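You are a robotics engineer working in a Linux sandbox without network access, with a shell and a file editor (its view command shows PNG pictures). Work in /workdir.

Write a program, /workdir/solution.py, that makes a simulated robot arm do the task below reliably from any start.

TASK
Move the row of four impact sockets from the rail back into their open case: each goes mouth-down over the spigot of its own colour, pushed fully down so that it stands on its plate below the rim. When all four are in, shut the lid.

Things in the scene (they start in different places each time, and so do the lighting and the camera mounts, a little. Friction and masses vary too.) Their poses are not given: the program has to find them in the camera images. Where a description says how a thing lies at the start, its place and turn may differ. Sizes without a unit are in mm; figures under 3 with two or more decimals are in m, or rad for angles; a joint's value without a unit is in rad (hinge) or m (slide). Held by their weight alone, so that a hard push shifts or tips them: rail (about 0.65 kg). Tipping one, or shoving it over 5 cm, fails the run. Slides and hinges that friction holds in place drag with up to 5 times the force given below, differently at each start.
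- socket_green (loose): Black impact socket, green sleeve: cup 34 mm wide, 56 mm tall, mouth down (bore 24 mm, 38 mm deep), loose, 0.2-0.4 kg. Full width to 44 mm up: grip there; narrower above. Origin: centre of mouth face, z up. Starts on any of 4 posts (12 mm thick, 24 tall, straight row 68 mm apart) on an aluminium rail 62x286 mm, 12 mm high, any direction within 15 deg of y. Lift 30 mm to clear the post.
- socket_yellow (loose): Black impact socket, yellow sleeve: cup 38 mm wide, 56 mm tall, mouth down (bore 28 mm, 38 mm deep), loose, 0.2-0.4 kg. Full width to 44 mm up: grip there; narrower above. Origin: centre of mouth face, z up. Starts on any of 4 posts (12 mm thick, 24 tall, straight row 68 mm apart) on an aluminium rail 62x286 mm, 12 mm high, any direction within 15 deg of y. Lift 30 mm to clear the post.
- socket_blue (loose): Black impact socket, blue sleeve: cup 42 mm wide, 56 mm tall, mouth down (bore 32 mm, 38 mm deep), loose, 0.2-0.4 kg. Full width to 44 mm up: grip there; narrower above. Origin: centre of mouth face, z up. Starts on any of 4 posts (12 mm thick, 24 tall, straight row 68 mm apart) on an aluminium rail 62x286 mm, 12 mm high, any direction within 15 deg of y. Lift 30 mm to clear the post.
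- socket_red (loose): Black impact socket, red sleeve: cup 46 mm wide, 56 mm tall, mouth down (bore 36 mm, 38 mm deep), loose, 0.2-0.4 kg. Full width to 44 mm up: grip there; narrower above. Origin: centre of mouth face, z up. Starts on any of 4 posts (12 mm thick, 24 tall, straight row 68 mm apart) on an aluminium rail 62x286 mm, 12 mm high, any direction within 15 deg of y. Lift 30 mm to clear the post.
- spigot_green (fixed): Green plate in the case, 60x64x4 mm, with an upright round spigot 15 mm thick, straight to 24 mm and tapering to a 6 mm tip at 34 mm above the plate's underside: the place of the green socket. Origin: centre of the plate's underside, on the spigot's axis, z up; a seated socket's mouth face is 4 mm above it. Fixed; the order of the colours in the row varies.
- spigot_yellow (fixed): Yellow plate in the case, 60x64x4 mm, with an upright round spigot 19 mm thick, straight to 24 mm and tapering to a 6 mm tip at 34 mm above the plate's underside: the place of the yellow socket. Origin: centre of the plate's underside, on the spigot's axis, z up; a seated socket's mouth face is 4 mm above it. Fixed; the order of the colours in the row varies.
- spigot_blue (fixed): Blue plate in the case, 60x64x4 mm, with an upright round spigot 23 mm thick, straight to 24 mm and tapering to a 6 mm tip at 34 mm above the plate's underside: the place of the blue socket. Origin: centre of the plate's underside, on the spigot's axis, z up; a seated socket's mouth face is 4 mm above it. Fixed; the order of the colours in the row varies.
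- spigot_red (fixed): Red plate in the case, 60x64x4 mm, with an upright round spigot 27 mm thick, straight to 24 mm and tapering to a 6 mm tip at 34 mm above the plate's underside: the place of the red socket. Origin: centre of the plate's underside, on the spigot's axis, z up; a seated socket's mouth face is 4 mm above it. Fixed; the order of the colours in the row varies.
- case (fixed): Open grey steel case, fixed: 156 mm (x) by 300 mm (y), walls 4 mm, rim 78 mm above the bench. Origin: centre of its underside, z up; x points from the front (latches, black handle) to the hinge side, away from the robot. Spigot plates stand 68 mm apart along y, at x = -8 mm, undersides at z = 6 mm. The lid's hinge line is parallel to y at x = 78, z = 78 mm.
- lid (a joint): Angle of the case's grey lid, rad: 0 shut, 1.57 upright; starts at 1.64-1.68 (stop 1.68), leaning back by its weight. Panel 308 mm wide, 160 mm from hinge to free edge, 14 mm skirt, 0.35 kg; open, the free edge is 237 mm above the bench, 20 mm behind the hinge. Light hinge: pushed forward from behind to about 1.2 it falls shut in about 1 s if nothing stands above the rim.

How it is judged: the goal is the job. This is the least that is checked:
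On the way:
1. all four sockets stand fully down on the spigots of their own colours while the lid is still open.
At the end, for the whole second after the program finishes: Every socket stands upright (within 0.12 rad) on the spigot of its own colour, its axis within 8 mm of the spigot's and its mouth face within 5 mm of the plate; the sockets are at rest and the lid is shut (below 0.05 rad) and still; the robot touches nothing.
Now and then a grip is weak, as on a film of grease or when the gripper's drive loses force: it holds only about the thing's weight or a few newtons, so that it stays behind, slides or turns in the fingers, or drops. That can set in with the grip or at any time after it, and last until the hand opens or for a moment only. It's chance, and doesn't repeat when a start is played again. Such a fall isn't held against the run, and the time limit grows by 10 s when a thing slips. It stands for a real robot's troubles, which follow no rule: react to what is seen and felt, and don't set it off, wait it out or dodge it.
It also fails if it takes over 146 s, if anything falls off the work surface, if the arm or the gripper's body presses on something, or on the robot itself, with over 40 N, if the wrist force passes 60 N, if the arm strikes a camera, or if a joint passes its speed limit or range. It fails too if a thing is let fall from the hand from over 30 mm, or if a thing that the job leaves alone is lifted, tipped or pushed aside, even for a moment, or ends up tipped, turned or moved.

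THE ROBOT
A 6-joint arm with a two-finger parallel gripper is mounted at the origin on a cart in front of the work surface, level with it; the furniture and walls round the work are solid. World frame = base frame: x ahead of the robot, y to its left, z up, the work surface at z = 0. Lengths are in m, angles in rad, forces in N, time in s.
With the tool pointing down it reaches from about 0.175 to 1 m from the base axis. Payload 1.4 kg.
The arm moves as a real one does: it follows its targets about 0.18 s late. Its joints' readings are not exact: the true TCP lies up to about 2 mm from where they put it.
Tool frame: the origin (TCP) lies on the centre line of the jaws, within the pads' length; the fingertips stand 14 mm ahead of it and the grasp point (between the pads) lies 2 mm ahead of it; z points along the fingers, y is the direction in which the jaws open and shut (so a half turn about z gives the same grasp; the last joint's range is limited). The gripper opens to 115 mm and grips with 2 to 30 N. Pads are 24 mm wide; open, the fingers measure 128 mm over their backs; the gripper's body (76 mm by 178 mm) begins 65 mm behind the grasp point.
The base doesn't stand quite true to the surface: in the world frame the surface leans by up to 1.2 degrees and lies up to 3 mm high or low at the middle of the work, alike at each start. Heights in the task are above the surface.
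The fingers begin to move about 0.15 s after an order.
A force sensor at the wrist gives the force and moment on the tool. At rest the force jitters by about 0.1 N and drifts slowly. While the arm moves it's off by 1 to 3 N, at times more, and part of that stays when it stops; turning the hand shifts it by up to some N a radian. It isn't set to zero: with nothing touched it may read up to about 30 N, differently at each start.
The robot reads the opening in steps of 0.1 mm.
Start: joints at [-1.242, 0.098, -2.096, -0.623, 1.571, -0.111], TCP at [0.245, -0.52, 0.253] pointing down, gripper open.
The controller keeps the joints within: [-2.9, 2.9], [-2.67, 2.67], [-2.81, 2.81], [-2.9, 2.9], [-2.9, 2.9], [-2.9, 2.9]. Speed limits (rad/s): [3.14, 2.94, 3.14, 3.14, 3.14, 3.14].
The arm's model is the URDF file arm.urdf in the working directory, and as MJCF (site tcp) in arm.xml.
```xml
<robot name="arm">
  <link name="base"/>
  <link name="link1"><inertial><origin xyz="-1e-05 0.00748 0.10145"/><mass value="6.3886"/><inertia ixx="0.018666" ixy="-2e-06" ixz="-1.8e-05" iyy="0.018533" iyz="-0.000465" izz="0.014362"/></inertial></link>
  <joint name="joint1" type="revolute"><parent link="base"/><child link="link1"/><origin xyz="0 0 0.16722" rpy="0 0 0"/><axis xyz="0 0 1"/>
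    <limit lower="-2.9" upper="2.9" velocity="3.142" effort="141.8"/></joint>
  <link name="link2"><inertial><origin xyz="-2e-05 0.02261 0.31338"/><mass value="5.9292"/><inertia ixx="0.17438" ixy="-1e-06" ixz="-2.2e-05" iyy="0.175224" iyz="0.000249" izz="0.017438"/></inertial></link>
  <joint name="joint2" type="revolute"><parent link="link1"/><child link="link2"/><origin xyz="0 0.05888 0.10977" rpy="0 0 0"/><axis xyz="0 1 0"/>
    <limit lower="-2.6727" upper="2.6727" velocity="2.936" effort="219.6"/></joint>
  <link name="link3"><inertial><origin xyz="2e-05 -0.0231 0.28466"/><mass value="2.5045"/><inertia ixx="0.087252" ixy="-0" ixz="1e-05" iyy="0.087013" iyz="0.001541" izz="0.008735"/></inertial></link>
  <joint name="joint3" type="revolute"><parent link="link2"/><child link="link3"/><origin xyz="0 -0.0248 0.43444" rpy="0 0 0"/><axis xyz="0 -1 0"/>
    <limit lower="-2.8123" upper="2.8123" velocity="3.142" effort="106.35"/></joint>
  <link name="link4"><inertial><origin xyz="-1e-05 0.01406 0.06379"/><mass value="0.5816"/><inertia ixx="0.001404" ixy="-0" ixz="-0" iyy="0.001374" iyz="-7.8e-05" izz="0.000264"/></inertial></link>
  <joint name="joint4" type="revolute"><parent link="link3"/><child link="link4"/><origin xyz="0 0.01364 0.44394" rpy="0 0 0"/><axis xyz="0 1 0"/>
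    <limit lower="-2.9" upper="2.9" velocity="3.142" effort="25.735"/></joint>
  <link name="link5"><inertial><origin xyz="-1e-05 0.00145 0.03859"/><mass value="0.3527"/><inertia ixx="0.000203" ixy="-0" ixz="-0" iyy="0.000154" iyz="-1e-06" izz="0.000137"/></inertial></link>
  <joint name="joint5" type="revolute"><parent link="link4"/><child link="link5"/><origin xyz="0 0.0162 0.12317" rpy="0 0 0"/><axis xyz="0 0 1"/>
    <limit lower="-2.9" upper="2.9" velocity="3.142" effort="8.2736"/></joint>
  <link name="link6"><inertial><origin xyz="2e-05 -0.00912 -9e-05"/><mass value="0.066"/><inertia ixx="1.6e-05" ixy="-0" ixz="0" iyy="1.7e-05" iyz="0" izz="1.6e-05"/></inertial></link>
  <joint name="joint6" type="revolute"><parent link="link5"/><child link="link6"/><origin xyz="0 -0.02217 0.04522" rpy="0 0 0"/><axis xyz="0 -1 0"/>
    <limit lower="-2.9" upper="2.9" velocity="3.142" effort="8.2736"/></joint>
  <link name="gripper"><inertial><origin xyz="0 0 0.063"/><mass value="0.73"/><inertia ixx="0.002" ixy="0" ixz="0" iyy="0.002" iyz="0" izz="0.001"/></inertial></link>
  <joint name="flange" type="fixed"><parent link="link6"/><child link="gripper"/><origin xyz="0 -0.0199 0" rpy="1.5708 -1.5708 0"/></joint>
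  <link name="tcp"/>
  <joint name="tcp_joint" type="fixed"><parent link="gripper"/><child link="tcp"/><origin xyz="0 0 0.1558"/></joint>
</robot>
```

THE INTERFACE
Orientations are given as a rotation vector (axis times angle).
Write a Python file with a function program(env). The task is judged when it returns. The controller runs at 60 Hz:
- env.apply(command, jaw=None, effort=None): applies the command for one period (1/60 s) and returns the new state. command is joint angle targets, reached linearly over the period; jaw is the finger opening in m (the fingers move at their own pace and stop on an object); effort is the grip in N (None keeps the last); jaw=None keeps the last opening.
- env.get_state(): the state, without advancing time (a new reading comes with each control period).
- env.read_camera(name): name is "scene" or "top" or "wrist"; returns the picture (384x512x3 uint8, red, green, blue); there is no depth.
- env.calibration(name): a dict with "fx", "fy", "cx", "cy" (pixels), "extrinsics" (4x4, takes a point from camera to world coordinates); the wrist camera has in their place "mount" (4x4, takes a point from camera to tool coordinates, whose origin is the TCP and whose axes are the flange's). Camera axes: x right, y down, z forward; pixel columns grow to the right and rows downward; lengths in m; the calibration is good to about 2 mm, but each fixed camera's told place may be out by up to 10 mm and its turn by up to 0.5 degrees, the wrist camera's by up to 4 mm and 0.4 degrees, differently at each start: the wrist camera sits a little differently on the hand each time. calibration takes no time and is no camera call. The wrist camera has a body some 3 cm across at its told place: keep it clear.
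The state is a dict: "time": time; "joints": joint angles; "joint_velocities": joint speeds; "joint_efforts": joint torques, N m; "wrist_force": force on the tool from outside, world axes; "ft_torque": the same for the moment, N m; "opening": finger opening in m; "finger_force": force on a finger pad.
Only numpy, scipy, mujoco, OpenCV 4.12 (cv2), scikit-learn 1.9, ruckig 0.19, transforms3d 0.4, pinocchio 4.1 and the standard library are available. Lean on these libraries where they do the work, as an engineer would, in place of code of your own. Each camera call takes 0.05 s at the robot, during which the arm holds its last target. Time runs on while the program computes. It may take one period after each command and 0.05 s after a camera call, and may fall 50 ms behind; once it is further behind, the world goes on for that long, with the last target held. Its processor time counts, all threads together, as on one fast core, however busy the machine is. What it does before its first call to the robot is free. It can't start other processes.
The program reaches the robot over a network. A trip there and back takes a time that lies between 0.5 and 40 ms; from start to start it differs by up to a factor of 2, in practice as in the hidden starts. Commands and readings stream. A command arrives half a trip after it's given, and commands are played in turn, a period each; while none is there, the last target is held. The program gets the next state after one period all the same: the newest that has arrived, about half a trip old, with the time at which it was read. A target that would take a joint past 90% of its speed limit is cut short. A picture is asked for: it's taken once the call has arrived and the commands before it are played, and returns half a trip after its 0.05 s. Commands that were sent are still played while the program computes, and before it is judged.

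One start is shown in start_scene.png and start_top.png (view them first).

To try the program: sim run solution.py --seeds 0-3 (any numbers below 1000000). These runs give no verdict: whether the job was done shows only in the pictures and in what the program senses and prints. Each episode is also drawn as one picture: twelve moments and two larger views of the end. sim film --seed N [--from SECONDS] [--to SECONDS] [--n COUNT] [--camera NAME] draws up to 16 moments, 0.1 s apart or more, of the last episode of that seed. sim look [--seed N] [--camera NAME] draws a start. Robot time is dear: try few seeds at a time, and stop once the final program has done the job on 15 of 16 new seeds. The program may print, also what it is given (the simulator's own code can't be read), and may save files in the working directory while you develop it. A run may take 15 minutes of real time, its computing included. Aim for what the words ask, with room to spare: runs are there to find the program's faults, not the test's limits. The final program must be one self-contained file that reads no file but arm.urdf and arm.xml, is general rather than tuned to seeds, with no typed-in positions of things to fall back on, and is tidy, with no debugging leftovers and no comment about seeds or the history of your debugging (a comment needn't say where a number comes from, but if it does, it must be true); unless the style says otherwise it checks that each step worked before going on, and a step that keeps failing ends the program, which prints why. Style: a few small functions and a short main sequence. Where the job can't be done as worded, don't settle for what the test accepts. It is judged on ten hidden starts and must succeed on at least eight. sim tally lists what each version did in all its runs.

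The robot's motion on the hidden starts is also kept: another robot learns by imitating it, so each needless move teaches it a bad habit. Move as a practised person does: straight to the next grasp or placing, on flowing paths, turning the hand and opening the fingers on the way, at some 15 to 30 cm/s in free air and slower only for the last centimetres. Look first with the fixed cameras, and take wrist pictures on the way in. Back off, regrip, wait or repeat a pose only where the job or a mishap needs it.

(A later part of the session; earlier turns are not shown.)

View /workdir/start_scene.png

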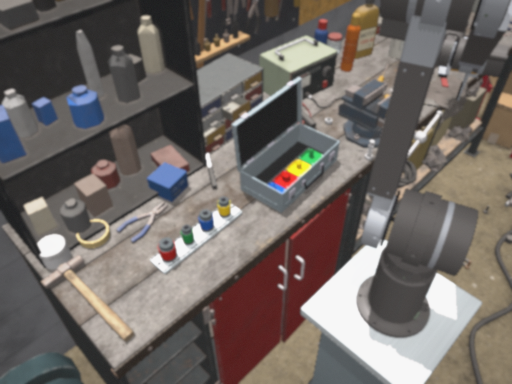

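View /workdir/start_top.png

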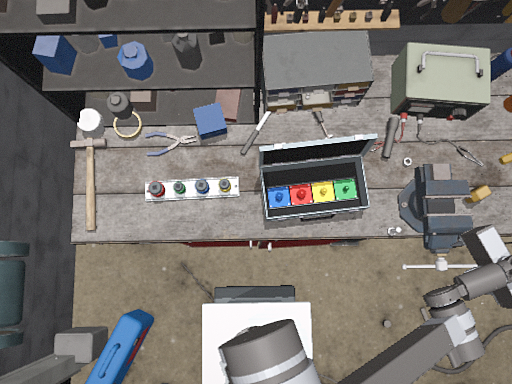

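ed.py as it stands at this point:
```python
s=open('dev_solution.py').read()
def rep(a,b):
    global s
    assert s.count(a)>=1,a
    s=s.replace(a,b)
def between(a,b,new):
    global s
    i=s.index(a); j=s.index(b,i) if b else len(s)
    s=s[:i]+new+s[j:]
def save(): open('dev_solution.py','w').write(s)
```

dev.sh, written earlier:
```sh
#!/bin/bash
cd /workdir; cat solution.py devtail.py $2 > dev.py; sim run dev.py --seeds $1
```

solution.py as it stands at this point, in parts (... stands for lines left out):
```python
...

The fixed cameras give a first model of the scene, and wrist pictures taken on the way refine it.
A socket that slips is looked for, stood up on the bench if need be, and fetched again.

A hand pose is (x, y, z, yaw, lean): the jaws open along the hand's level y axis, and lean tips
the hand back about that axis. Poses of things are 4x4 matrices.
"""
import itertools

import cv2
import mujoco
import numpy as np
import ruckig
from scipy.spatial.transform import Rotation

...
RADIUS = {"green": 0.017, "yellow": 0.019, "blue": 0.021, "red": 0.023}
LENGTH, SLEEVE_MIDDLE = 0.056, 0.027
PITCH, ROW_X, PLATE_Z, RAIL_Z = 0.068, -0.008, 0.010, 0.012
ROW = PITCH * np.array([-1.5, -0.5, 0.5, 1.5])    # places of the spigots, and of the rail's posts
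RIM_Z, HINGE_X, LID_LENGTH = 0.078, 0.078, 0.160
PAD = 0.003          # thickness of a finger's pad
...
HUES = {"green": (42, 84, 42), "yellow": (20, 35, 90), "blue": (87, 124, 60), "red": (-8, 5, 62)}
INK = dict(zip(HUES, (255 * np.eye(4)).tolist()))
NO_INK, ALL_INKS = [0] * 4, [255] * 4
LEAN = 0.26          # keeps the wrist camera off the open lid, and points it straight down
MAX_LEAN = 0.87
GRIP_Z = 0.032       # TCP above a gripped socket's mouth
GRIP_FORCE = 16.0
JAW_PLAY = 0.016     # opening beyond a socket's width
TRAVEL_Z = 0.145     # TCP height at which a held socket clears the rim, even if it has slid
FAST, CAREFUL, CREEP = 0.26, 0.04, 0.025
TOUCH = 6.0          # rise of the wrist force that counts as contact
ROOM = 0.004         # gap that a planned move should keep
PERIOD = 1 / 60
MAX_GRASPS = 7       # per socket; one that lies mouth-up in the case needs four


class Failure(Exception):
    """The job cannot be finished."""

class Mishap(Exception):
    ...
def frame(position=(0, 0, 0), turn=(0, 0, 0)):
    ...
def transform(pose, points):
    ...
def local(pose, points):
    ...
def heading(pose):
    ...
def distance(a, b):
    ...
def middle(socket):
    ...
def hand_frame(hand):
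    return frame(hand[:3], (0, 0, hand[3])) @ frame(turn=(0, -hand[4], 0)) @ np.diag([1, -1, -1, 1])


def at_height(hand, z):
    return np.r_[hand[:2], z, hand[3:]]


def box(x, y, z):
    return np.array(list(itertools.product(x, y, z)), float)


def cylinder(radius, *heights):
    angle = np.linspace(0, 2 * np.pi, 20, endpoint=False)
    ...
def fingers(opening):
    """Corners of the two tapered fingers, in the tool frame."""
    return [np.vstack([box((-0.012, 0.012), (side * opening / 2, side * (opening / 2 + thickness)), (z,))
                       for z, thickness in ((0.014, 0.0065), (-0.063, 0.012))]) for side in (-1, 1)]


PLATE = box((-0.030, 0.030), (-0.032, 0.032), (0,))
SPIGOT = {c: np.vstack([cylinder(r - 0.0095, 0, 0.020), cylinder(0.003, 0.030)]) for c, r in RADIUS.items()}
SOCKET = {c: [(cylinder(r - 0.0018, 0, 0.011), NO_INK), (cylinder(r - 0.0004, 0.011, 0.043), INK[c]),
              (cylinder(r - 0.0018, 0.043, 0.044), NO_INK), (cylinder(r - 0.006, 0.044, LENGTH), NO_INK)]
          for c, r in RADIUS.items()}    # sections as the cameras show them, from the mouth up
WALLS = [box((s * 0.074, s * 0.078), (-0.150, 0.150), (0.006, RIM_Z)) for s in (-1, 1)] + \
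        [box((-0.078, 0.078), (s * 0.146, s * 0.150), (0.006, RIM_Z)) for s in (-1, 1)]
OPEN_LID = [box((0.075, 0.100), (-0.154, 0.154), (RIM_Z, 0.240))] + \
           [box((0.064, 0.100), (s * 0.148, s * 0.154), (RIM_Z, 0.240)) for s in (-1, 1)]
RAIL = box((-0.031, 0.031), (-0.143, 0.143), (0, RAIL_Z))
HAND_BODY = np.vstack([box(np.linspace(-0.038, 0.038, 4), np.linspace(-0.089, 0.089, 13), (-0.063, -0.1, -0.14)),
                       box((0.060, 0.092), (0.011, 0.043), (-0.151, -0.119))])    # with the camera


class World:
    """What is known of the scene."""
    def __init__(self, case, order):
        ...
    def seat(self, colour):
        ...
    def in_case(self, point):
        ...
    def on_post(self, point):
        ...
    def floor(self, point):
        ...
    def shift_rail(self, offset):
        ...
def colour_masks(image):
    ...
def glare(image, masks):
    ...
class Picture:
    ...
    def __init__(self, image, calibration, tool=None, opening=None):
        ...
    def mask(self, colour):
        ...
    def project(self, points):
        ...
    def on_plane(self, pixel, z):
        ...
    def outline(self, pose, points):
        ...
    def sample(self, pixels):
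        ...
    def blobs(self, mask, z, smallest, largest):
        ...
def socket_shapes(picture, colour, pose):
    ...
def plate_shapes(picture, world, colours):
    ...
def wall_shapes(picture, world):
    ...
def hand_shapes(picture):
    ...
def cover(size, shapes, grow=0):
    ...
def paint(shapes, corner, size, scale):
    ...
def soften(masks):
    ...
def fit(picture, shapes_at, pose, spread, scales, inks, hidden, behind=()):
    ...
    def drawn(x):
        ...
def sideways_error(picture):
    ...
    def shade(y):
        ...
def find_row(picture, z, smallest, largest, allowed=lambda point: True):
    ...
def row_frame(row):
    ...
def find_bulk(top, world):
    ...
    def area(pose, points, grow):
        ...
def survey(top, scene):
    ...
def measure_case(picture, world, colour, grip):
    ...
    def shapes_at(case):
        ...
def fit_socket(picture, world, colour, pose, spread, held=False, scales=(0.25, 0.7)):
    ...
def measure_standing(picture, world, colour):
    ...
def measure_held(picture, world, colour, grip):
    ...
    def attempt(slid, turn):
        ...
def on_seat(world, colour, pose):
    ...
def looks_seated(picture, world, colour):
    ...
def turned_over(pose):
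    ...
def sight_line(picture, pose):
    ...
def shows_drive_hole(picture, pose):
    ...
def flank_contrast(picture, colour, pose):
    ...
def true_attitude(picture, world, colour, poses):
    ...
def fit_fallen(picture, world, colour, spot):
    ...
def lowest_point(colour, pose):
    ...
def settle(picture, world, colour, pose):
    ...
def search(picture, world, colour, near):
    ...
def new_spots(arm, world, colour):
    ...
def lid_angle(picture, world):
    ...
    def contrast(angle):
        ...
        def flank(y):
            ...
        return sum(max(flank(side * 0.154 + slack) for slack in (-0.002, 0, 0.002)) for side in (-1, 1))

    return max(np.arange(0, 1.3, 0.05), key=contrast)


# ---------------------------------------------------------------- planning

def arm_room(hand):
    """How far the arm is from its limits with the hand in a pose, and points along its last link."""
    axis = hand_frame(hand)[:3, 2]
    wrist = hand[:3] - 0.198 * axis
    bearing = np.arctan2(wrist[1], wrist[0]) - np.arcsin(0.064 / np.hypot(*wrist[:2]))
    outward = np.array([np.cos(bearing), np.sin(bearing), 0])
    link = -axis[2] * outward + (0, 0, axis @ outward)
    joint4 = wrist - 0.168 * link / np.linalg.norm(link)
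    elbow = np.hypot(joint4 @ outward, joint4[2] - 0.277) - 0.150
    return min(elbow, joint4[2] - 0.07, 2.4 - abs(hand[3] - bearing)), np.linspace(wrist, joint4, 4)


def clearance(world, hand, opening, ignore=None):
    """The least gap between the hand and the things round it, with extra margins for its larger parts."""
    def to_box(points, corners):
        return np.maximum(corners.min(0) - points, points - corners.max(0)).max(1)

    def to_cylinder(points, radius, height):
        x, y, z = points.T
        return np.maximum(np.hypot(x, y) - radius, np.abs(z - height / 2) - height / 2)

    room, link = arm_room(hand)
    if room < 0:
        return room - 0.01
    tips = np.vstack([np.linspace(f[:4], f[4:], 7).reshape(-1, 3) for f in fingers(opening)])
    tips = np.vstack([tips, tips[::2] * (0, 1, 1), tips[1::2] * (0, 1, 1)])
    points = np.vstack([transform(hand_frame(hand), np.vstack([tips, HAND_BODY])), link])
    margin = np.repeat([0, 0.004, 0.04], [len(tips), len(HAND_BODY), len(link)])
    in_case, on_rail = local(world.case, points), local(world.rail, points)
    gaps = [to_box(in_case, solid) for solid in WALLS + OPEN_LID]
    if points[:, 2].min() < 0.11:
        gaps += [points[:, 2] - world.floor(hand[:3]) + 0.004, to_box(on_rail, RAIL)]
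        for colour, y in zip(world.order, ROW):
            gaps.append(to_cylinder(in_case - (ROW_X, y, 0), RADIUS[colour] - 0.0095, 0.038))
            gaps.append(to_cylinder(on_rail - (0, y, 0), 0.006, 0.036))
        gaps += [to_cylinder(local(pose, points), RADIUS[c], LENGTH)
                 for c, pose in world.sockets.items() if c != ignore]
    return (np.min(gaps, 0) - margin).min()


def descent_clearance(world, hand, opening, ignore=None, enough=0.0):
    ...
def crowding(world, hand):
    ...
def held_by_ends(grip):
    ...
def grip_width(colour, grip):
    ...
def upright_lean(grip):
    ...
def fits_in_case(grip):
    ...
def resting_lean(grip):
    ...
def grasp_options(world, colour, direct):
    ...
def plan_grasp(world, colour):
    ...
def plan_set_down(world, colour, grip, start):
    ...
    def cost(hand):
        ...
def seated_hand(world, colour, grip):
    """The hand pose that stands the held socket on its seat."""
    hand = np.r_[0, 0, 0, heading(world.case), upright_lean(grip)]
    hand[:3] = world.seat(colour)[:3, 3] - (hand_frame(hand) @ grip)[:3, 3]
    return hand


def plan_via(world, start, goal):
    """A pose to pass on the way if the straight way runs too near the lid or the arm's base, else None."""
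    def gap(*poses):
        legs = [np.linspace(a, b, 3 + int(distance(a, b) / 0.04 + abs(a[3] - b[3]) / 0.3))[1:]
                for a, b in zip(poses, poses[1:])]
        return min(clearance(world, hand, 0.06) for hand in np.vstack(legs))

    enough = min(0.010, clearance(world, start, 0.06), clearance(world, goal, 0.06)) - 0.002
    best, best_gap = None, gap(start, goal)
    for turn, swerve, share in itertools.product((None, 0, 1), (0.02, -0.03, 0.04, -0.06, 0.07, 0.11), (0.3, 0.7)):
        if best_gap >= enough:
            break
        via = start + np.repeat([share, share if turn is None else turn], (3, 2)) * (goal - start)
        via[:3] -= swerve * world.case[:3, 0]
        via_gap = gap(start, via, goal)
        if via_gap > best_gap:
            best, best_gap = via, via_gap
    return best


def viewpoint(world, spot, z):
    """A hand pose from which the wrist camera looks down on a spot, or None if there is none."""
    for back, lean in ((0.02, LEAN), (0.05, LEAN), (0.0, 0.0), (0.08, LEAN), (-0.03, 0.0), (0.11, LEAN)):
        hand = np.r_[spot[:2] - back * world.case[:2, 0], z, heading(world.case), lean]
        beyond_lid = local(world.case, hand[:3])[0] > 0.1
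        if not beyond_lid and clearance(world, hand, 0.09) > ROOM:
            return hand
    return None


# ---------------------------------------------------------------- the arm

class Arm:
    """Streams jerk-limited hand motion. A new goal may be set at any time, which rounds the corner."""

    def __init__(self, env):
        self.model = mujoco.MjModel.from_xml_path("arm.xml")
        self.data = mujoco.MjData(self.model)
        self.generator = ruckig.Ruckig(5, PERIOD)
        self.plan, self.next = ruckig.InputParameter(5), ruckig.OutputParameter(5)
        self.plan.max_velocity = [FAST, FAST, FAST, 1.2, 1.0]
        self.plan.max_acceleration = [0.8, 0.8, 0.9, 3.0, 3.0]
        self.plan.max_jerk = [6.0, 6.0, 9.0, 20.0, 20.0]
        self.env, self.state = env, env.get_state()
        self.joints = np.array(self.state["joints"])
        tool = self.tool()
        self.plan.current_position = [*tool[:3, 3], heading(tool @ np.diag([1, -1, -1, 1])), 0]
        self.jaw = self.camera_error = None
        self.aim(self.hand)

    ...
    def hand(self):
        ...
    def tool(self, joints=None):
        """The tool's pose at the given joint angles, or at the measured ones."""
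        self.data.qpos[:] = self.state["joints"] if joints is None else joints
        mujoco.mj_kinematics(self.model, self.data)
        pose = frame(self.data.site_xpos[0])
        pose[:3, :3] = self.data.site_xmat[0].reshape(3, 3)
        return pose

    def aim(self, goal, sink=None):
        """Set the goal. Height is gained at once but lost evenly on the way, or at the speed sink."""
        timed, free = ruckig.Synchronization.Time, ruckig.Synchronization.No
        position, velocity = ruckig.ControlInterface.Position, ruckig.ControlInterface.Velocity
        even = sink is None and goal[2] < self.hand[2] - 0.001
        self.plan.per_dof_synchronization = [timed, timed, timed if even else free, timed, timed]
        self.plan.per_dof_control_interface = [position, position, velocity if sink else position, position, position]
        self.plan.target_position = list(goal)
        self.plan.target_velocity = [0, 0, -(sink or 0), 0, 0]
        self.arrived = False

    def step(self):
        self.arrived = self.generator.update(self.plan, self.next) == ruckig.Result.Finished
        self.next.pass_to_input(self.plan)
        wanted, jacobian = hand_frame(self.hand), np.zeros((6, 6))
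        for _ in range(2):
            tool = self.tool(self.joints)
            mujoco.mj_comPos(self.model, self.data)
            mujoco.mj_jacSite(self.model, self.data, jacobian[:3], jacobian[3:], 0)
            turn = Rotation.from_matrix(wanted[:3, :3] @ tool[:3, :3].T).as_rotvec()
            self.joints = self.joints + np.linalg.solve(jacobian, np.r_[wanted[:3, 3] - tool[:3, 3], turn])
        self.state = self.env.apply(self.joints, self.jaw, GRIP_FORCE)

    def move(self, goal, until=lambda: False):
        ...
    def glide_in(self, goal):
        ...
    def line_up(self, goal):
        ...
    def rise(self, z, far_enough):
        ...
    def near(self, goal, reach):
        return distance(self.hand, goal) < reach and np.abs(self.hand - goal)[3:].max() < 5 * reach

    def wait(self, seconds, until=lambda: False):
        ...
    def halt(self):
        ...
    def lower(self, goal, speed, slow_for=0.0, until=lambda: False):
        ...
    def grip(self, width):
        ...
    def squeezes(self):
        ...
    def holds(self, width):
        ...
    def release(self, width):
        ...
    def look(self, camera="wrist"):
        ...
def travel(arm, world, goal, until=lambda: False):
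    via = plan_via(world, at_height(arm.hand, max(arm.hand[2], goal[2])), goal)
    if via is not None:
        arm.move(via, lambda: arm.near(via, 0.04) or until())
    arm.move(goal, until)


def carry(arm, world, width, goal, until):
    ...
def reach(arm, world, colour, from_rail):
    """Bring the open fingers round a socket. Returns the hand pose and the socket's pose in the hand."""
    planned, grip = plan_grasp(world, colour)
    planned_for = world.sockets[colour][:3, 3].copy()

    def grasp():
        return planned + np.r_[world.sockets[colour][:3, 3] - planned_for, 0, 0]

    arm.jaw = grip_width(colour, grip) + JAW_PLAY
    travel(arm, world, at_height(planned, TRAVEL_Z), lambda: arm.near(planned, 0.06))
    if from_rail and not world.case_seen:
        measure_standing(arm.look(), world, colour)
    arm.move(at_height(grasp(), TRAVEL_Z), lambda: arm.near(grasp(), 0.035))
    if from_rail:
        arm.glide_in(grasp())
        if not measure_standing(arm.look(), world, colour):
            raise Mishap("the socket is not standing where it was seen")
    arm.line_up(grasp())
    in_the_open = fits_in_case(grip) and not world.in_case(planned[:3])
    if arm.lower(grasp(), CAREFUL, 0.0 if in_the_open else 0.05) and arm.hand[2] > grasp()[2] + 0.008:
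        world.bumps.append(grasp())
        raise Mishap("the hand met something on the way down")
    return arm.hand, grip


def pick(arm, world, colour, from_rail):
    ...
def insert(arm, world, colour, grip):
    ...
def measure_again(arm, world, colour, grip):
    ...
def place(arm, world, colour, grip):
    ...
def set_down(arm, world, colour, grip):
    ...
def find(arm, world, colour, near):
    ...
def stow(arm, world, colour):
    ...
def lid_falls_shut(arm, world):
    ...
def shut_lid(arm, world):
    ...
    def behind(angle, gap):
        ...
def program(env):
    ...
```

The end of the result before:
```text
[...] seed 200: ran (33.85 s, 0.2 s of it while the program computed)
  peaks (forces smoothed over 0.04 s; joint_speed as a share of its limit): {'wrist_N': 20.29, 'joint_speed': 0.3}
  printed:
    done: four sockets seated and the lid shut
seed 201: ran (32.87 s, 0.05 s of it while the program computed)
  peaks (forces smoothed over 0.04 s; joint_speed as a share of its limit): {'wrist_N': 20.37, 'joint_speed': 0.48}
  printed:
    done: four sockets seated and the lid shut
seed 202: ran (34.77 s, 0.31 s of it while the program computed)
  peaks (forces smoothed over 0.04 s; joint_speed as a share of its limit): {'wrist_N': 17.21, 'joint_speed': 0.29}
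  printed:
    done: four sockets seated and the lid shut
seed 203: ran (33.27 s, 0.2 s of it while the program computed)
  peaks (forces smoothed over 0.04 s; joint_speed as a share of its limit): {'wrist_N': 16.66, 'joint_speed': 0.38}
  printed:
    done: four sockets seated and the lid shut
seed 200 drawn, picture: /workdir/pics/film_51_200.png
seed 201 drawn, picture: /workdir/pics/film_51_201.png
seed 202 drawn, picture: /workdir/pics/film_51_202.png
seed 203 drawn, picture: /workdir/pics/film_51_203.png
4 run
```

```bash
cd /workdir && sim run solution.py --seeds 204-207
```

```text
seed 204: stopped at 4.87 s: the arm or the gripper's body pressed on something with over 40 N (gripper body/arm wrist3 on lid_c1) (4.87 s, 0.38 s of it while the program computed)
  peaks (forces smoothed over 0.04 s; joint_speed as a share of its limit): {'wrist_N': 45.19, 'joint_speed': 0.26}
seed 205: ran (34.59 s, 0.31 s of it while the program computed)
  peaks (forces smoothed over 0.04 s; joint_speed as a share of its limit): {'wrist_N': 21.97, 'joint_speed': 0.4}
  printed:
    green: the socket is not standing where it was seen
    done: four sockets seated and the lid shut
seed 206: ran (35.72 s)
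  peaks (forces smoothed over 0.04 s; joint_speed as a share of its limit): {'wrist_N': 20.25, 'joint_speed': 0.33}
  printed:
    done: four sockets seated and the lid shut
seed 207: ran (32.63 s, 0.24 s of it while the program computed)
  peaks (forces smoothed over 0.04 s; joint_speed as a share of its limit): {'wrist_N': 19.48, 'joint_speed': 0.33}
  printed:
    done: four sockets seated and the lid shut
seed 204 drawn, picture: /workdir/pics/film_55_204.png
seed 205 drawn, picture: /workdir/pics/film_55_205.png
seed 206 drawn, picture: /workdir/pics/film_55_206.png
seed 207 drawn, picture: /workdir/pics/film_55_207.png
4 run
```

View /workdir/pics/film_55_204.png

```bash
cd /workdir && cat > hook4.py <<'EOF'

def HOOK(s,q,jaw,effort):
    if s.log and s.log[-1][2]['time']>STOP: raise RuntimeError('enough')
    if s.log and len(s.log)%12==0:
        st=s.log[-1][2]; print('t',round(st['time'],2),_arm[0].hand,np.round(st['wrist_force'],1))
    return jaw,effort
STOP=4.1
_arm=[]
_i=Arm.__init__
def _n(self,env): _i(self,env); _arm.append(self)
Arm.__init__=_n
_sv=survey
def survey(a,b):
    w=_sv(a,b); print('case',w.case[:3,3],heading(w.case),'rail',w.rail[:3,3],heading(w.rail)); return w
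_Rec_apply=_Rec.apply
def _ap(s,q,jaw=None,effort=None):
    try: return _Rec_apply(s,q,jaw,effort)
    except RuntimeError: s.hook=None; raise
_Rec.apply=_ap
EOF
./dev.sh 204,205 hook4.py
```

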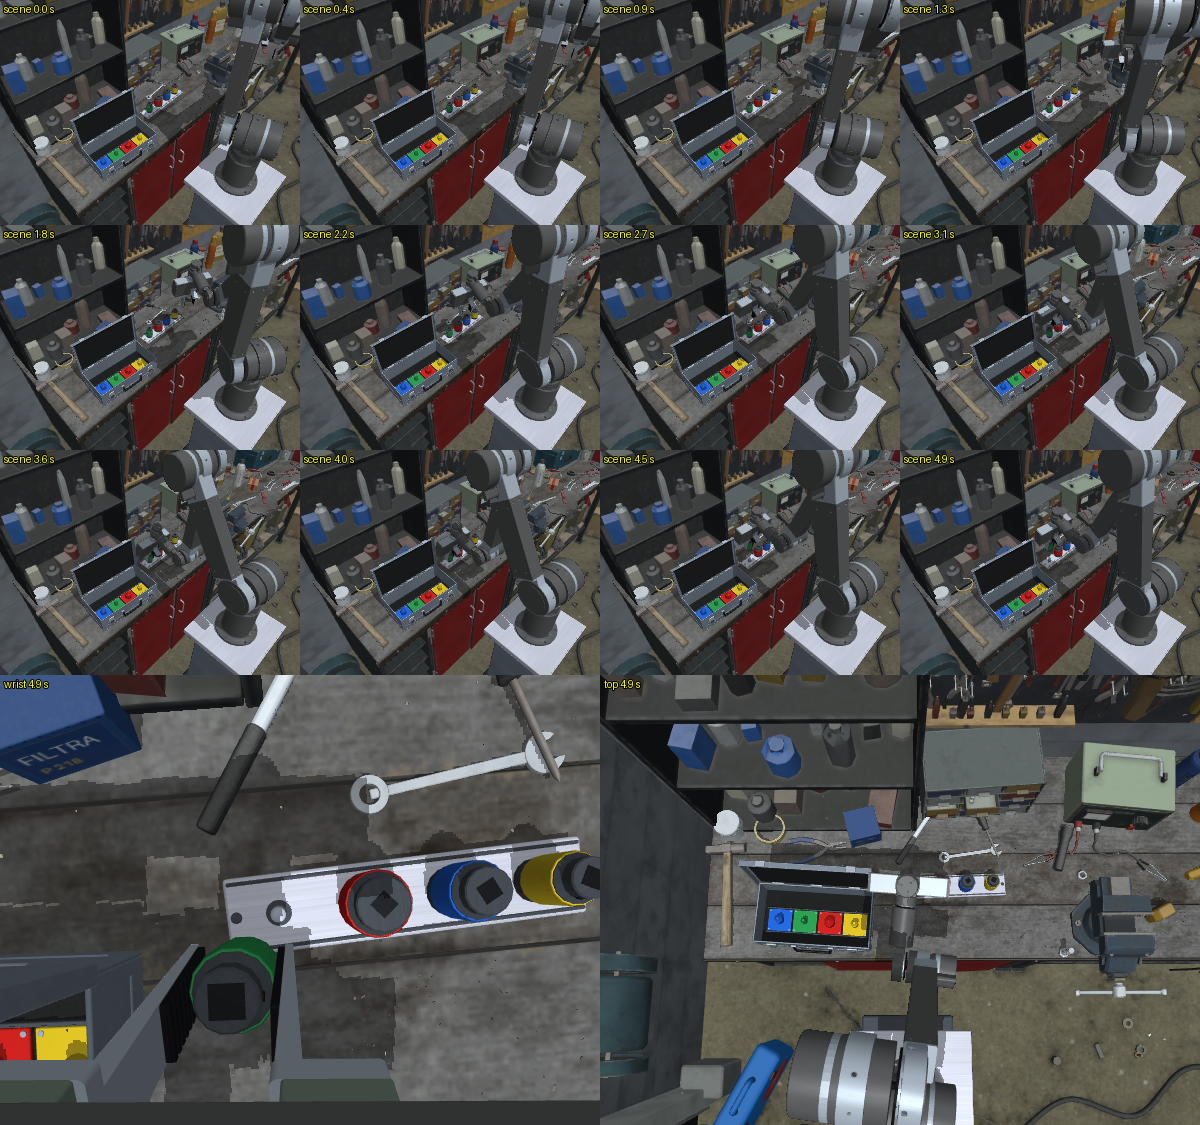

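```text
seed 204: ran (7.73 s, 0.13 s of it while the program computed)
  peaks (forces smoothed over 0.04 s; joint_speed as a share of its limit): {'wrist_N': 3.52, 'joint_speed': 0.26}
  printed:
    case [0.4524 0.243  0.    ] -0.06819623729103273 rail [ 0.5394 -0.1236  0.    ] 0.006941612778697381
    grasp [ 0.5387 -0.0216  0.044  -0.0682  0.26  ] 0.004 True (0, np.float64(0.2599999999999998))
    t 0.3 [ 0.2541 -0.51    0.2448 -1.0984  0.0164] [ 1.1  0.2 -2.4]
    t 0.5 [ 0.2818 -0.4708  0.2352 -0.9987  0.0398] [-0.1 -0.2 -2. ]
    t 0.7 [ 0.3103 -0.4188  0.2256 -0.8951  0.0632] [-1.   1.9 -2.4]
    t 0.9 [ 0.3388 -0.3668  0.2161 -0.7914  0.0867] [ 0.8 -0.3 -1.3]
    t 1.1 [ 0.3674 -0.3148  0.2065 -0.6878  0.1101] [ 0.6  0.2 -1.2]
    t 1.3 [ 0.3959 -0.2628  0.1969 -0.5842  0.1335] [ 0.6  0.  -3.5]
    t 1.5 [ 0.4244 -0.2108  0.1873 -0.4805  0.1569] [ 1.1  0.1 -1. ]
    t 1.7 [ 0.4529 -0.1588  0.1778 -0.3769  0.1803] [-0.6  0.8 -1.8]
    t 1.9 [ 0.4815 -0.1068  0.1682 -0.2732  0.2037] [-1.1  1.9 -4.6]
    camera 0.0007500000000000067
    standing green [ 0.5321 -0.0157  0.01  ] 0.07363353
    t 2.16 [ 0.5099 -0.0557  0.1587 -0.17    0.2269] [ 1.1  1.8 -0.5]
    t 2.36 [ 0.5273 -0.0216  0.1468 -0.0879  0.2484] [ 2.3 -1.  -1.6]
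    standing green [ 0.531  -0.0183  0.0081] 0.13910872
    t 2.61 [ 0.532  -0.0159  0.1306 -0.0682  0.26  ] [ 1.4  0.8 -2.4]
    t 2.81 [ 0.5312 -0.0182  0.0968 -0.068   0.26  ] [ 1.6  0.8 -1. ]
    t 3.01 [ 0.5311 -0.0179  0.0529 -0.0681  0.26  ] [ 0.8 -0.3 -0.4]
    t 3.21 [ 0.531  -0.0182  0.0401 -0.0682  0.26  ] [ 1.1 -0.4 -2.8]
    t 3.41 [ 0.531  -0.0183  0.0401 -0.0682  0.26  ] [ 1.5  0.1 -2.1]
    t 3.61 [ 0.531  -0.0183  0.0401 -0.0682  0.26  ] [ 1.1  0.8 -2.8]
    t 3.81 [ 0.531  -0.0183  0.053  -0.0682  0.26  ] [ 1.7  0.1 -3.8]
    t 4.01 [ 0.531  -0.0183  0.0979 -0.0682  0.26  ] [ 1.4  0.2 -6.2]
    via [ 0.3937  0.0789  0.145  -0.0682  0.26  ] -0.005781581929313519 0.008
    Traceback (most recent call last):
      File "/workdir/dev.py", line 1138, in program
        try: _program(r)
             ~~~~~~~~^^^
      File "/workdir/dev.py", line 1117, in program
        stow(arm, world, colour)
        ~~~~^^^^^^^^^^^^^^^^^^^^
      File "/workdir/dev.py", line 1067, in stow
        grip = place(arm, world, colour, grip)
      File "/workdir/dev.py", line 1000, in place
        carry(arm, world, width, above, lambda: distance(arm.hand, start) > 0.02)
        ~~~~~^^^^^^^^^^^^^^^^^^^^^^^^^^^^^^^^^^^^^^^^^^^^^^^^^^^^^^^^^^^^^^^^^^^^
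      File "/workdir/dev.py", line 913, in carry
        travel(arm, world, goal, lambda: until() or not arm.holds(width))
        ~~~~~~^^^^^^^^^^^^^^^^^^^^^^^^^^^^^^^^^^^^^^^^^^^^^^^^^^^^^^^^^^^
      File "/workdir/dev.py", line 908, in travel
        arm.move(via, lambda: arm.near(via, 0.04) or until())
        ~~~~~~~~^^^^^^^^^^^^^^^^^^^^^^^^^^^^^^^^^^^^^^^^^^^^^
      File "/workdir/dev.py", line 829, in move
        self.step()
        ~~~~~~~~~^^
      File "/workdir/dev.py", line 823, in step
        self.state = self.env.apply(self.joints, self.jaw, GRIP_FORCE)
                     ~~~~~~~~~~~~~~^^^^^^^^^^^^^^^^^^^^^^^^^^^^^^^^^^^
      File "/workdir/dev.py", line 1164, in _ap
        try: return _Rec_apply(s,q,jaw,effort)
                    ~~~~~~~~~~^^^^^^^^^^^^^^^^
      File "/workdir/dev.py", line 1131, in apply
        if s.hook: jaw,effort=s.hook(s,q,jaw,effort)
                              ~~~~~~^^^^^^^^^^^^^^^^
      File "/workdir/dev.py", line 1150, in HOOK
        if s.log and s.log[-1][2]['time']>STOP: raise RuntimeError('enough')
                                                ^^^^^^^^^^^^^^^^^^^^^^^^^^^^
    RuntimeError: enough
    
    TAG 10613 end 6.4333
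seed 205: ran (7.67 s)
  peaks (forces smoothed over 0.04 s; joint_speed as a share of its limit): {'wrist_N': 6.52, 'joint_speed': 0.4}
  printed:
    case [0.4863 0.1882 0.    ] -0.08308122077376759 rail [ 0.4181 -0.1909  0.    ] 0.03986585423784462
    grasp [ 0.414  -0.089   0.044  -0.0831  0.26  ] 0.004 True (0, np.float64(0.2599999999999998))
    t 0.31 [ 0.2531 -0.51    0.2441 -1.0981  0.018 ] [ 2.1 -2.6 -2.1]
    t 0.51 [ 0.2712 -0.4708  0.2332 -0.987   0.0446] [ 2.2 -1.7 -3. ]
    t 0.71 [ 0.2893 -0.4188  0.2223 -0.8684  0.0713] [ 2.1 -1.3 -1.6]
    t 0.91 [ 0.3075 -0.3668  0.2114 -0.7497  0.0979] [ 1.2 -3.1 -1.3]
    t 1.11 [ 0.3256 -0.3148  0.2005 -0.6311  0.1246] [ 2.9  0.4 -0.2]
    t 1.31 [ 0.3437 -0.2628  0.1897 -0.5125  0.1512] [ 4.7 -2.2 -4.2]
    t 1.51 [ 0.3619 -0.2108  0.1788 -0.3939  0.1779] [ 2.3 -1.7 -0.5]
    t 1.71 [ 0.38   -0.1588  0.1679 -0.2753  0.2045] [ 2.8 -0.9 -1.6]
    camera -0.00024999999999999415
    standing yellow [ 0.4221 -0.0935  0.0117] 0.06542226
    t 1.96 [ 0.3966 -0.1109  0.1588 -0.1645  0.2269] [ 3.6 -2.7 -2.7]
    t 2.16 [ 0.4106 -0.09    0.1454 -0.1159  0.243 ] [ 1.8 -1.1 -2. ]
    standing yellow [ 0.4218 -0.0934  0.0105] 0.16754858
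    t 2.36 [ 0.4217 -0.0931  0.1294 -0.0844  0.2587] [ 3.3 -1.5 -1.3]
    t 2.61 [ 0.4219 -0.0934  0.1005 -0.0831  0.26  ] [ 3.1 -1.  -1.5]
    t 2.81 [ 0.4219 -0.0934  0.0558 -0.0831  0.26  ] [ 3.4 -1.5 -3.2]
    t 3.01 [ 0.4218 -0.0934  0.0402 -0.0831  0.26  ] [ 0.9 -0.5 -4.5]
    t 3.21 [ 0.4218 -0.0934  0.0425 -0.0831  0.26  ] [ 1.8 -1.7 -3.4]
    t 3.41 [ 0.4218 -0.0934  0.0425 -0.0831  0.26  ] [ 2.4 -1.3 -1.9]
    t 3.61 [ 0.4218 -0.0934  0.046  -0.0831  0.26  ] [ 0.3 -0.2  4. ]
    t 3.81 [ 0.4218 -0.0934  0.0789 -0.0831  0.26  ] [ 2.5 -0.9 -5.7]
    t 4.01 [ 0.4241 -0.091   0.1267 -0.0831  0.26  ] [ 2.9 -2.8 -6.6]
    Traceback (most recent call last):
      File "/workdir/dev.py", line 1138, in program
        try: _program(r)
             ~~~~~~~~^^^
      File "/workdir/dev.py", line 1117, in program
        stow(arm, world, colour)
        ~~~~^^^^^^^^^^^^^^^^^^^^
      File "/workdir/dev.py", line 1067, in stow
        grip = place(arm, world, colour, grip)
      File "/workdir/dev.py", line 1000, in place
        carry(arm, world, width, above, lambda: distance(arm.hand, start) > 0.02)
        ~~~~~^^^^^^^^^^^^^^^^^^^^^^^^^^^^^^^^^^^^^^^^^^^^^^^^^^^^^^^^^^^^^^^^^^^^
      File "/workdir/dev.py", line 913, in carry
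        travel(arm, world, goal, lambda: until() or not arm.holds(width))
        ~~~~~~^^^^^^^^^^^^^^^^^^^^^^^^^^^^^^^^^^^^^^^^^^^^^^^^^^^^^^^^^^^
      File "/workdir/dev.py", line 909, in travel
        arm.move(goal, until)
        ~~~~~~~~^^^^^^^^^^^^^
      File "/workdir/dev.py", line 829, in move
        self.step()
        ~~~~~~~~~^^
      File "/workdir/dev.py", line 823, in step
        self.state = self.env.apply(self.joints, self.jaw, GRIP_FORCE)
                     ~~~~~~~~~~~~~~^^^^^^^^^^^^^^^^^^^^^^^^^^^^^^^^^^^
      File "/workdir/dev.py", line 1164, in _ap
        try: return _Rec_apply(s,q,jaw,effort)
                    ~~~~~~~~~~^^^^^^^^^^^^^^^^
      File "/workdir/dev.py", line 1131, in apply
        if s.hook: jaw,effort=s.hook(s,q,jaw,effort)
                              ~~~~~~^^^^^^^^^^^^^^^^
      File "/workdir/dev.py", line 1150, in HOOK
        if s.log and s.log[-1][2]['time']>STOP: raise RuntimeError('enough')
                                                ^^^^^^^^^^^^^^^^^^^^^^^^^^^^
    RuntimeError: enough
    
    TAG 54907 end 6.375
seed 204 drawn, picture: /workdir/pics/film_57_204.png
seed 205 drawn, picture: /workdir/pics/film_57_205.png
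2 run
```

```bash
cd /workdir && nproc && cat > off.py <<'EOF'
import sys,importlib,time,numpy as np,multiprocessing as mp,io,contextlib
import solution as S
from solution import *
class Env:
    def __init__(s):
        s.q=np.array([-1.242,0.098,-2.096,-0.623,1.571,-0.111]); s.hist=[s.q]*6; s.t=0; s.o=0.115; s.jaw=None; s.log=[]
    def get_state(s): return dict(time=s.t,joints=s.q,wrist_force=np.zeros(3),opening=s.o,finger_force=16)
    def apply(s,q,jaw=None,effort=None):
        s.hist.append(np.array(q)); s.q=s.q+(s.hist[-6]-s.q)*0.17; s.t+=1/60
        if jaw: s.o+=np.clip(jaw-s.o,-.001,.001)
        s.log.append((s.q,s.o)); return s.get_state()
def layout(seed):
    r=np.random.default_rng(seed)
    while True:
        side=r.choice([-1,1])
        case=frame((r.uniform(.43,.50),r.uniform(.07,.31) if side>0 else -r.uniform(.1,.26),0),(0,0,r.uniform(-.14,.14)))
        rail=frame((r.uniform(.40,.56),-r.uniform(.04,.29) if side>0 else r.uniform(.04,.31),0),(0,0,r.uniform(-.27,.27) if r.random()<.8 else r.uniform(-.7,.7)))
        c=transform(rail,RAIL)
        if np.abs(local(case,c)[:,1]).min()>0.165 and c[:,0].min()>0.36 and c[:,0].max()<0.63: break
    w=World(case,list(r.permutation(list(RADIUS)))); w.rail=rail
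    w.sockets={c:frame(transform(rail,(0,y,RAIL_Z))) for c,y in zip(r.permutation(list(RADIUS)),ROW)}
    return w
def crowd(w,h):
    p=transform(hand_frame(h),HAND_BODY[HAND_BODY[:,2]>-0.07])
    edge=np.interp(p[:,0],[.33,.40,.46,.50,.54,.55],[-.42,-.39,-.39,-.45,-.455,-1])
    return max(0,(edge-p[:,1]).max()/0.0028)
S.crowding=crowd
S.measure_standing=lambda *a:True
S.measure_held=lambda p,w,c,g:g
def mc(p,w,c,g): w.case_seen=True
S.measure_case=mc
S.looks_seated=lambda *a:True
S.lid_falls_shut=lambda *a:True
def look(self,camera='wrist'):
    for _ in range(5): self.state=self.env.apply(self.joints,self.jaw)
Arm.look=look; Arm.holds=lambda s,w:True
def grip(s,w): s.jaw=w; s.wait(.4)
Arm.grip=grip
BODY=np.vstack([box(np.linspace(-0.038,0.038,9),np.linspace(-0.089,0.089,37),(-0.063,-0.08,-0.1,-0.12,-0.14)),box((.06,.076,.092),(.011,.027,.043),(-.151,-.119))])
def run(seed):
    w=layout(seed); env=Env(); arm=Arm(env); cpu=[0]
    pv=S.__dict__.setdefault('_pv',S.plan_via)
    def timed(*a):
        t=time.process_time(); r=pv(*a); cpu.append(time.process_time()-t); return r
    S.plan_via=timed
    try:
        for c in sorted(RADIUS,key=lambda c:distance(w.sockets[c][:3,3],w.case[:3,3])): stow(arm,w,c)
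        n=len(env.log); shut_lid(arm,w)
    except Exception as e: return seed,-1,0,0,0,0,0,repr(e)
    worst,wt=1,0; Q=np.array([q for q,_ in env.log])
    for i in range(0,min(len(Q),n+60),2):
        p=local(w.case,transform(arm.tool(Q[i]),np.vstack([BODY,*fingers(env.log[i][1])])))
        g=min(np.maximum(s.min(0)-p,p-s.max(0)).max(1).min() for s in OPEN_LID)
        if g<worst: worst,wt=g,i/60
    return seed,round(worst,4),round(wt,1),round(env.t,1),round(np.abs(Q[:,2]).max(),3),round(np.abs(np.diff(Q,axis=0)).max()*60,2),round(max(cpu),3),str(local(w.case,w.rail[:3,3])[:2].round(3))
if __name__=='__main__':
    with mp.Pool() as p: R=p.map(run,range(int(sys.argv[1])))
    for r in sorted(R,key=lambda r:r[1])[:15]: print(*r)
    A=np.array([r[1:7] for r in R]); print('gap pct',np.percentile(A[:,0],[1,5,10,25,50]),'neg',(A[:,0]<0).mean(),'time',A[:,2].mean(),A[:,2].max(),'q3',A[:,3].max(),'speed',A[:,4].max(),'cpu',np.percentile(A[:,5],[50,90,100]))
EOF
export OMP_NUM_THREADS=1 OPENBLAS_NUM_THREADS=1; time python off.py 200
```

```text
4
yellow: this grip won't seat it; setting it down for a fresh one
106 -1 0 0 0 0 0 AttributeError("'NoneType' object has no attribute 'masks'")
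88 -0.012 2.5 32.8 2.698 1.47 0.259 [0.052 0.317]
187 -0.012 4.5 33.3 2.692 1.07 0.172 [ 0.102 -0.37 ]
126 -0.0118 2.9 33.7 2.755 1.22 0.436 [0.073 0.346]
76 -0.0113 2.8 34.7 2.784 1.25 0.303 [0.153 0.362]
195 -0.009 2.3 32.1 2.742 1.63 0.226 [0.044 0.314]
122 -0.0048 10.2 32.6 2.745 1.89 0.198 [ 0.116 -0.319]
168 -0.0045 3.1 33.8 2.723 1.13 0.433 [0.095 0.358]
100 -0.0026 11.2 32.3 2.701 1.55 0.158 [ 0.125 -0.315]
181 -0.0026 4.3 32.6 2.577 0.98 0.108 [ 0.06  -0.356]
20 -0.0025 4.6 31.8 2.672 1.04 0.131 [ 0.024 -0.354]
56 -0.0025 4.7 33.2 2.644 1.12 0.249 [0.078 0.356]
6 -0.0022 2.9 33.6 2.759 1.06 0.493 [0.091 0.373]
147 -0.0021 2.4 32.4 2.637 1.62 0.232 [0.044 0.317]
2 -0.0017 29.7 35.2 2.683 1.0 0.11 [ 0.1   -0.479]
gap pct [-0.012    -0.002505  0.00259   0.007175  0.0124  ] neg 0.08 time 33.731 38.4 q3 2.784 speed 1.89 cpu [0.012  0.1404 0.493 ]

real	1m1.646s
user	3m46.520s
sys	0m0.239s
```

```bash
cd /workdir && cp dev_solution.py dev_v2.py && cat > e2.py <<'EOF'
from ed import *
rep("import itertools\n","import copy\nimport itertools\n")
between("OPEN_LID = ","RAIL = box",'''OPEN_LID = [box((0.075, 0.2), (-0.158, 0.158), (RIM_Z, 0.240))] + \\
           [box((0.064, 0.2), (s * 0.148, s * 0.158), (RIM_Z, 0.240)) for s in (-1, 1)]    # and the space behind it
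''')
rep('''ROOM = 0.004         # gap that a planned move should keep
''','''ROOM = 0.004         # gap that a planned grasp should keep
BERTH = 0.020        # gap that a swift move should keep
ROUNDING = 0.04      # distance from a corner at which the hand starts to turn it
''')
between("def arm_room(hand):","def clearance(",'''def to_box(points, corners):
    return np.maximum(corners.min(0) - points, points - corners.max(0)).max(1)


def arm_room(hands):
    """How near the arm comes to its limits over some hand poses, and points along its last link."""
    yaw, lean = hands[:, 3], hands[:, 4]
    wrist = hands[:, :3] - 0.198 * np.c_[np.sin(lean) * np.cos(yaw), np.sin(lean) * np.sin(yaw), -np.cos(lean)]
    bearing = np.arctan2(wrist[:, 1], wrist[:, 0]) - np.arcsin(0.064 / np.hypot(wrist[:, 0], wrist[:, 1]))
    outward = np.c_[np.cos(bearing), np.sin(bearing), 0 * bearing]
    slope = np.arctan(np.tan(lean) * np.cos(yaw - bearing))[:, None]
    joint4 = wrist - 0.168 * (np.cos(slope) * outward + np.sin(slope) * (0, 0, 1))
    elbow = np.hypot((joint4 * outward).sum(1), joint4[:, 2] - 0.277) - 0.150
    room = np.min([elbow, joint4[:, 2] - 0.07, 2.4 - np.abs(yaw - bearing)])
    return room, np.linspace(wrist, joint4, 4).reshape(-1, 3)


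''')
rep('''    def to_box(points, corners):
        return np.maximum(corners.min(0) - points, points - corners.max(0)).max(1)

''','')
rep("room, link = arm_room(hand)","room, link = arm_room(hand[None])")
between("def plan_via(","def viewpoint(",'''def way_clearance(world, hands):
    """How far a way above the rim keeps from the lid, up to BERTH, and the arm from its limits."""
    turns = Rotation.from_euler("ZY", hands[:, 3:] * (1, -1)).as_matrix() * (1, -1, -1)
    points = hands[:, None, :3] + np.vstack([HAND_BODY, *fingers(0.07)]) @ turns.transpose(0, 2, 1)
    points = local(world.case, points.reshape(-1, 3))
    points = points[(points[:, 0] > 0.064 - BERTH) & (points[:, 2] < 0.240 + BERTH)]
    return min(arm_room(hands)[0] + BERTH / 2, *(to_box(points, solid).min(initial=BERTH) for solid in OPEN_LID))


def plan_via(arm, world, goal):
    """The pose to pass for the shortest clear way to a goal; None if the straight way is clear."""
    def detour(via):
        return np.linalg.norm((via - start) * weight) + np.linalg.norm((goal - via) * weight)

    start, weight = at_height(arm.hand, max(arm.hand[2], goal[2])), (1, 1, 1, 0.03, 0.03)
    vias = []
    for share, x, lift in itertools.product(np.linspace(0, 1, 7), (0.05, 0.02, -0.005, -0.03, -0.06), (0, 0.07)):
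        for turn in {share, 0, 1} if np.abs(goal - start)[3:].max() > 0.1 else {share}:
            via = start + np.repeat([share, turn], (3, 2)) * (goal - start)
            via[:3] += (x - local(world.case, via[:3])[0]) * world.case[:3, 0] + (0, 0, lift)
            vias.append(via)
    enough = way_clearance(world, np.array([start, goal])) - 0.002
    best, best_gap = None, -np.inf
    for via in [None] + sorted(vias, key=detour):
        gap = way_clearance(world, arm.preview(via, goal))
        if gap > best_gap + 0.001:
            best, best_gap = via, gap
        if gap >= enough:
            break
    if best is not None or best_gap < enough: print('via', best, best_gap, enough)  #DEV
    if best_gap < min(enough, ROOM):
        raise Failure("there is no clear way past the lid")
    return best


''')
between("class Arm:","    def __init__(self, env)",'''def set_goal(plan, goal, sink=None):
    """Height is gained at once but lost evenly on the way, or at the speed sink."""
    timed, free = ruckig.Synchronization.Time, ruckig.Synchronization.No
    position, velocity = ruckig.ControlInterface.Position, ruckig.ControlInterface.Velocity
    even = sink is None and goal[2] < plan.current_position[2] - 0.001
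    plan.per_dof_synchronization = [timed, timed, timed if even else free, timed, timed]
    plan.per_dof_control_interface = [position, position, velocity if sink else position, position, position]
    plan.target_position = list(goal)
    plan.target_velocity = [0, 0, -(sink or 0), 0, 0]


class Arm:
    """Streams jerk-limited hand motion. A new goal may be set at any time, which rounds the corner."""

''')
between("    def aim(self","    def step(",'''    def aim(self, goal, sink=None):
        set_goal(self.plan, goal, sink)
        self.arrived = False

    def preview(self, via, goal):
        """The poses that the hand would pass on its way to a goal, round a corner unless via is None."""
        plan, path, hands = copy.copy(self.plan), ruckig.Trajectory(5), []
        for target in [goal] if via is None else [via, goal]:
            set_goal(plan, target)
            ruckig.Ruckig(5).calculate(plan, path)
            for time in np.arange(0, path.duration + PERIOD, 2 * PERIOD):
                plan.current_position, plan.current_velocity, plan.current_acceleration = path.at_time(time)
                hands.append(plan.current_position)
                if target is via and close(hands[-1], via, ROUNDING):
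                    break
        return np.array(hands[::2] + [goal])

''')
rep('''        return distance(self.hand, goal) < reach and np.abs(self.hand - goal)[3:].max() < 5 * reach''','''        return close(self.hand, goal, reach)''')
rep('''def box(x, y, z):''','''def close(hand, goal, reach):
    return distance(hand, goal) < reach and max(abs(hand[3] - goal[3]), abs(hand[4] - goal[4])) < 5 * reach


def box(x, y, z):''')
rep("via = plan_via(world, at_height(arm.hand, max(arm.hand[2], goal[2])), goal)","via = plan_via(arm, world, goal)")
rep("arm.near(via, 0.04)","arm.near(via, ROUNDING)")
rep("    arm.move(at_height(grasp(), TRAVEL_Z), lambda: arm.near(grasp(), 0.035))","    travel(arm, world, at_height(grasp(), TRAVEL_Z), lambda: arm.near(grasp(), 0.035))")
save()
EOF
python e2.py; grep -v '#DEV' dev_solution.py > solution.py; awk 'length>119' solution.py
python - <<'EOF'
import numpy as np, dev_v2 as A, solution as B
r=np.random.default_rng(0)
for _ in range(4):
    h=np.r_[r.uniform(.35,.55),r.uniform(-.3,.3),.1,r.uniform(-2,2),r.uniform(-.8,.8)]
    a,b=A.arm_room(h),B.arm_room(h[None]); print(a[0]-b[0],abs(a[1]-b[1]).max())
EOF
sed -i 's/^BODY=/OPEN_LID=[box((0.075,0.1),(-.154,.154),(RIM_Z,.24))]+[box((.064,.1),(s*.148,s*.154),(RIM_Z,.24)) for s in (-1,1)]\nBODY=/' off.py
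export OMP_NUM_THREADS=1 OPENBLAS_NUM_THREADS=1; time python off.py 200
```

```text
-5.551115123125783e-17 5.551115123125783e-17
0.0 5.551115123125783e-17
0.0 0.0
0.0 0.0
0 -1 0 0 0 0 0 TypeError("cannot pickle 'ruckig.InputParameter' object")
1 -1 0 0 0 0 0 TypeError("cannot pickle 'ruckig.InputParameter' object")
2 -1 0 0 0 0 0 TypeError("cannot pickle 'ruckig.InputParameter' object")
3 -1 0 0 0 0 0 TypeError("cannot pickle 'ruckig.InputParameter' object")
4 -1 0 0 0 0 0 TypeError("cannot pickle 'ruckig.InputParameter' object")
5 -1 0 0 0 0 0 TypeError("cannot pickle 'ruckig.InputParameter' object")
6 -1 0 0 0 0 0 TypeError("cannot pickle 'ruckig.InputParameter' object")
7 -1 0 0 0 0 0 TypeError("cannot pickle 'ruckig.InputParameter' object")
8 -1 0 0 0 0 0 TypeError("cannot pickle 'ruckig.InputParameter' object")
9 -1 0 0 0 0 0 TypeError("cannot pickle 'ruckig.InputParameter' object")
10 -1 0 0 0 0 0 TypeError("cannot pickle 'ruckig.InputParameter' object")
11 -1 0 0 0 0 0 TypeError("cannot pickle 'ruckig.InputParameter' object")
12 -1 0 0 0 0 0 TypeError("cannot pickle 'ruckig.InputParameter' object")
13 -1 0 0 0 0 0 TypeError("cannot pickle 'ruckig.InputParameter' object")
14 -1 0 0 0 0 0 TypeError("cannot pickle 'ruckig.InputParameter' object")
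gap pct [-1. -1. -1. -1. -1.] neg 1.0 time 0.0 0 q3 0 speed 0 cpu [0. 0. 0.]

real	0m1.853s
user	0m4.304s
sys	0m0.173s
```

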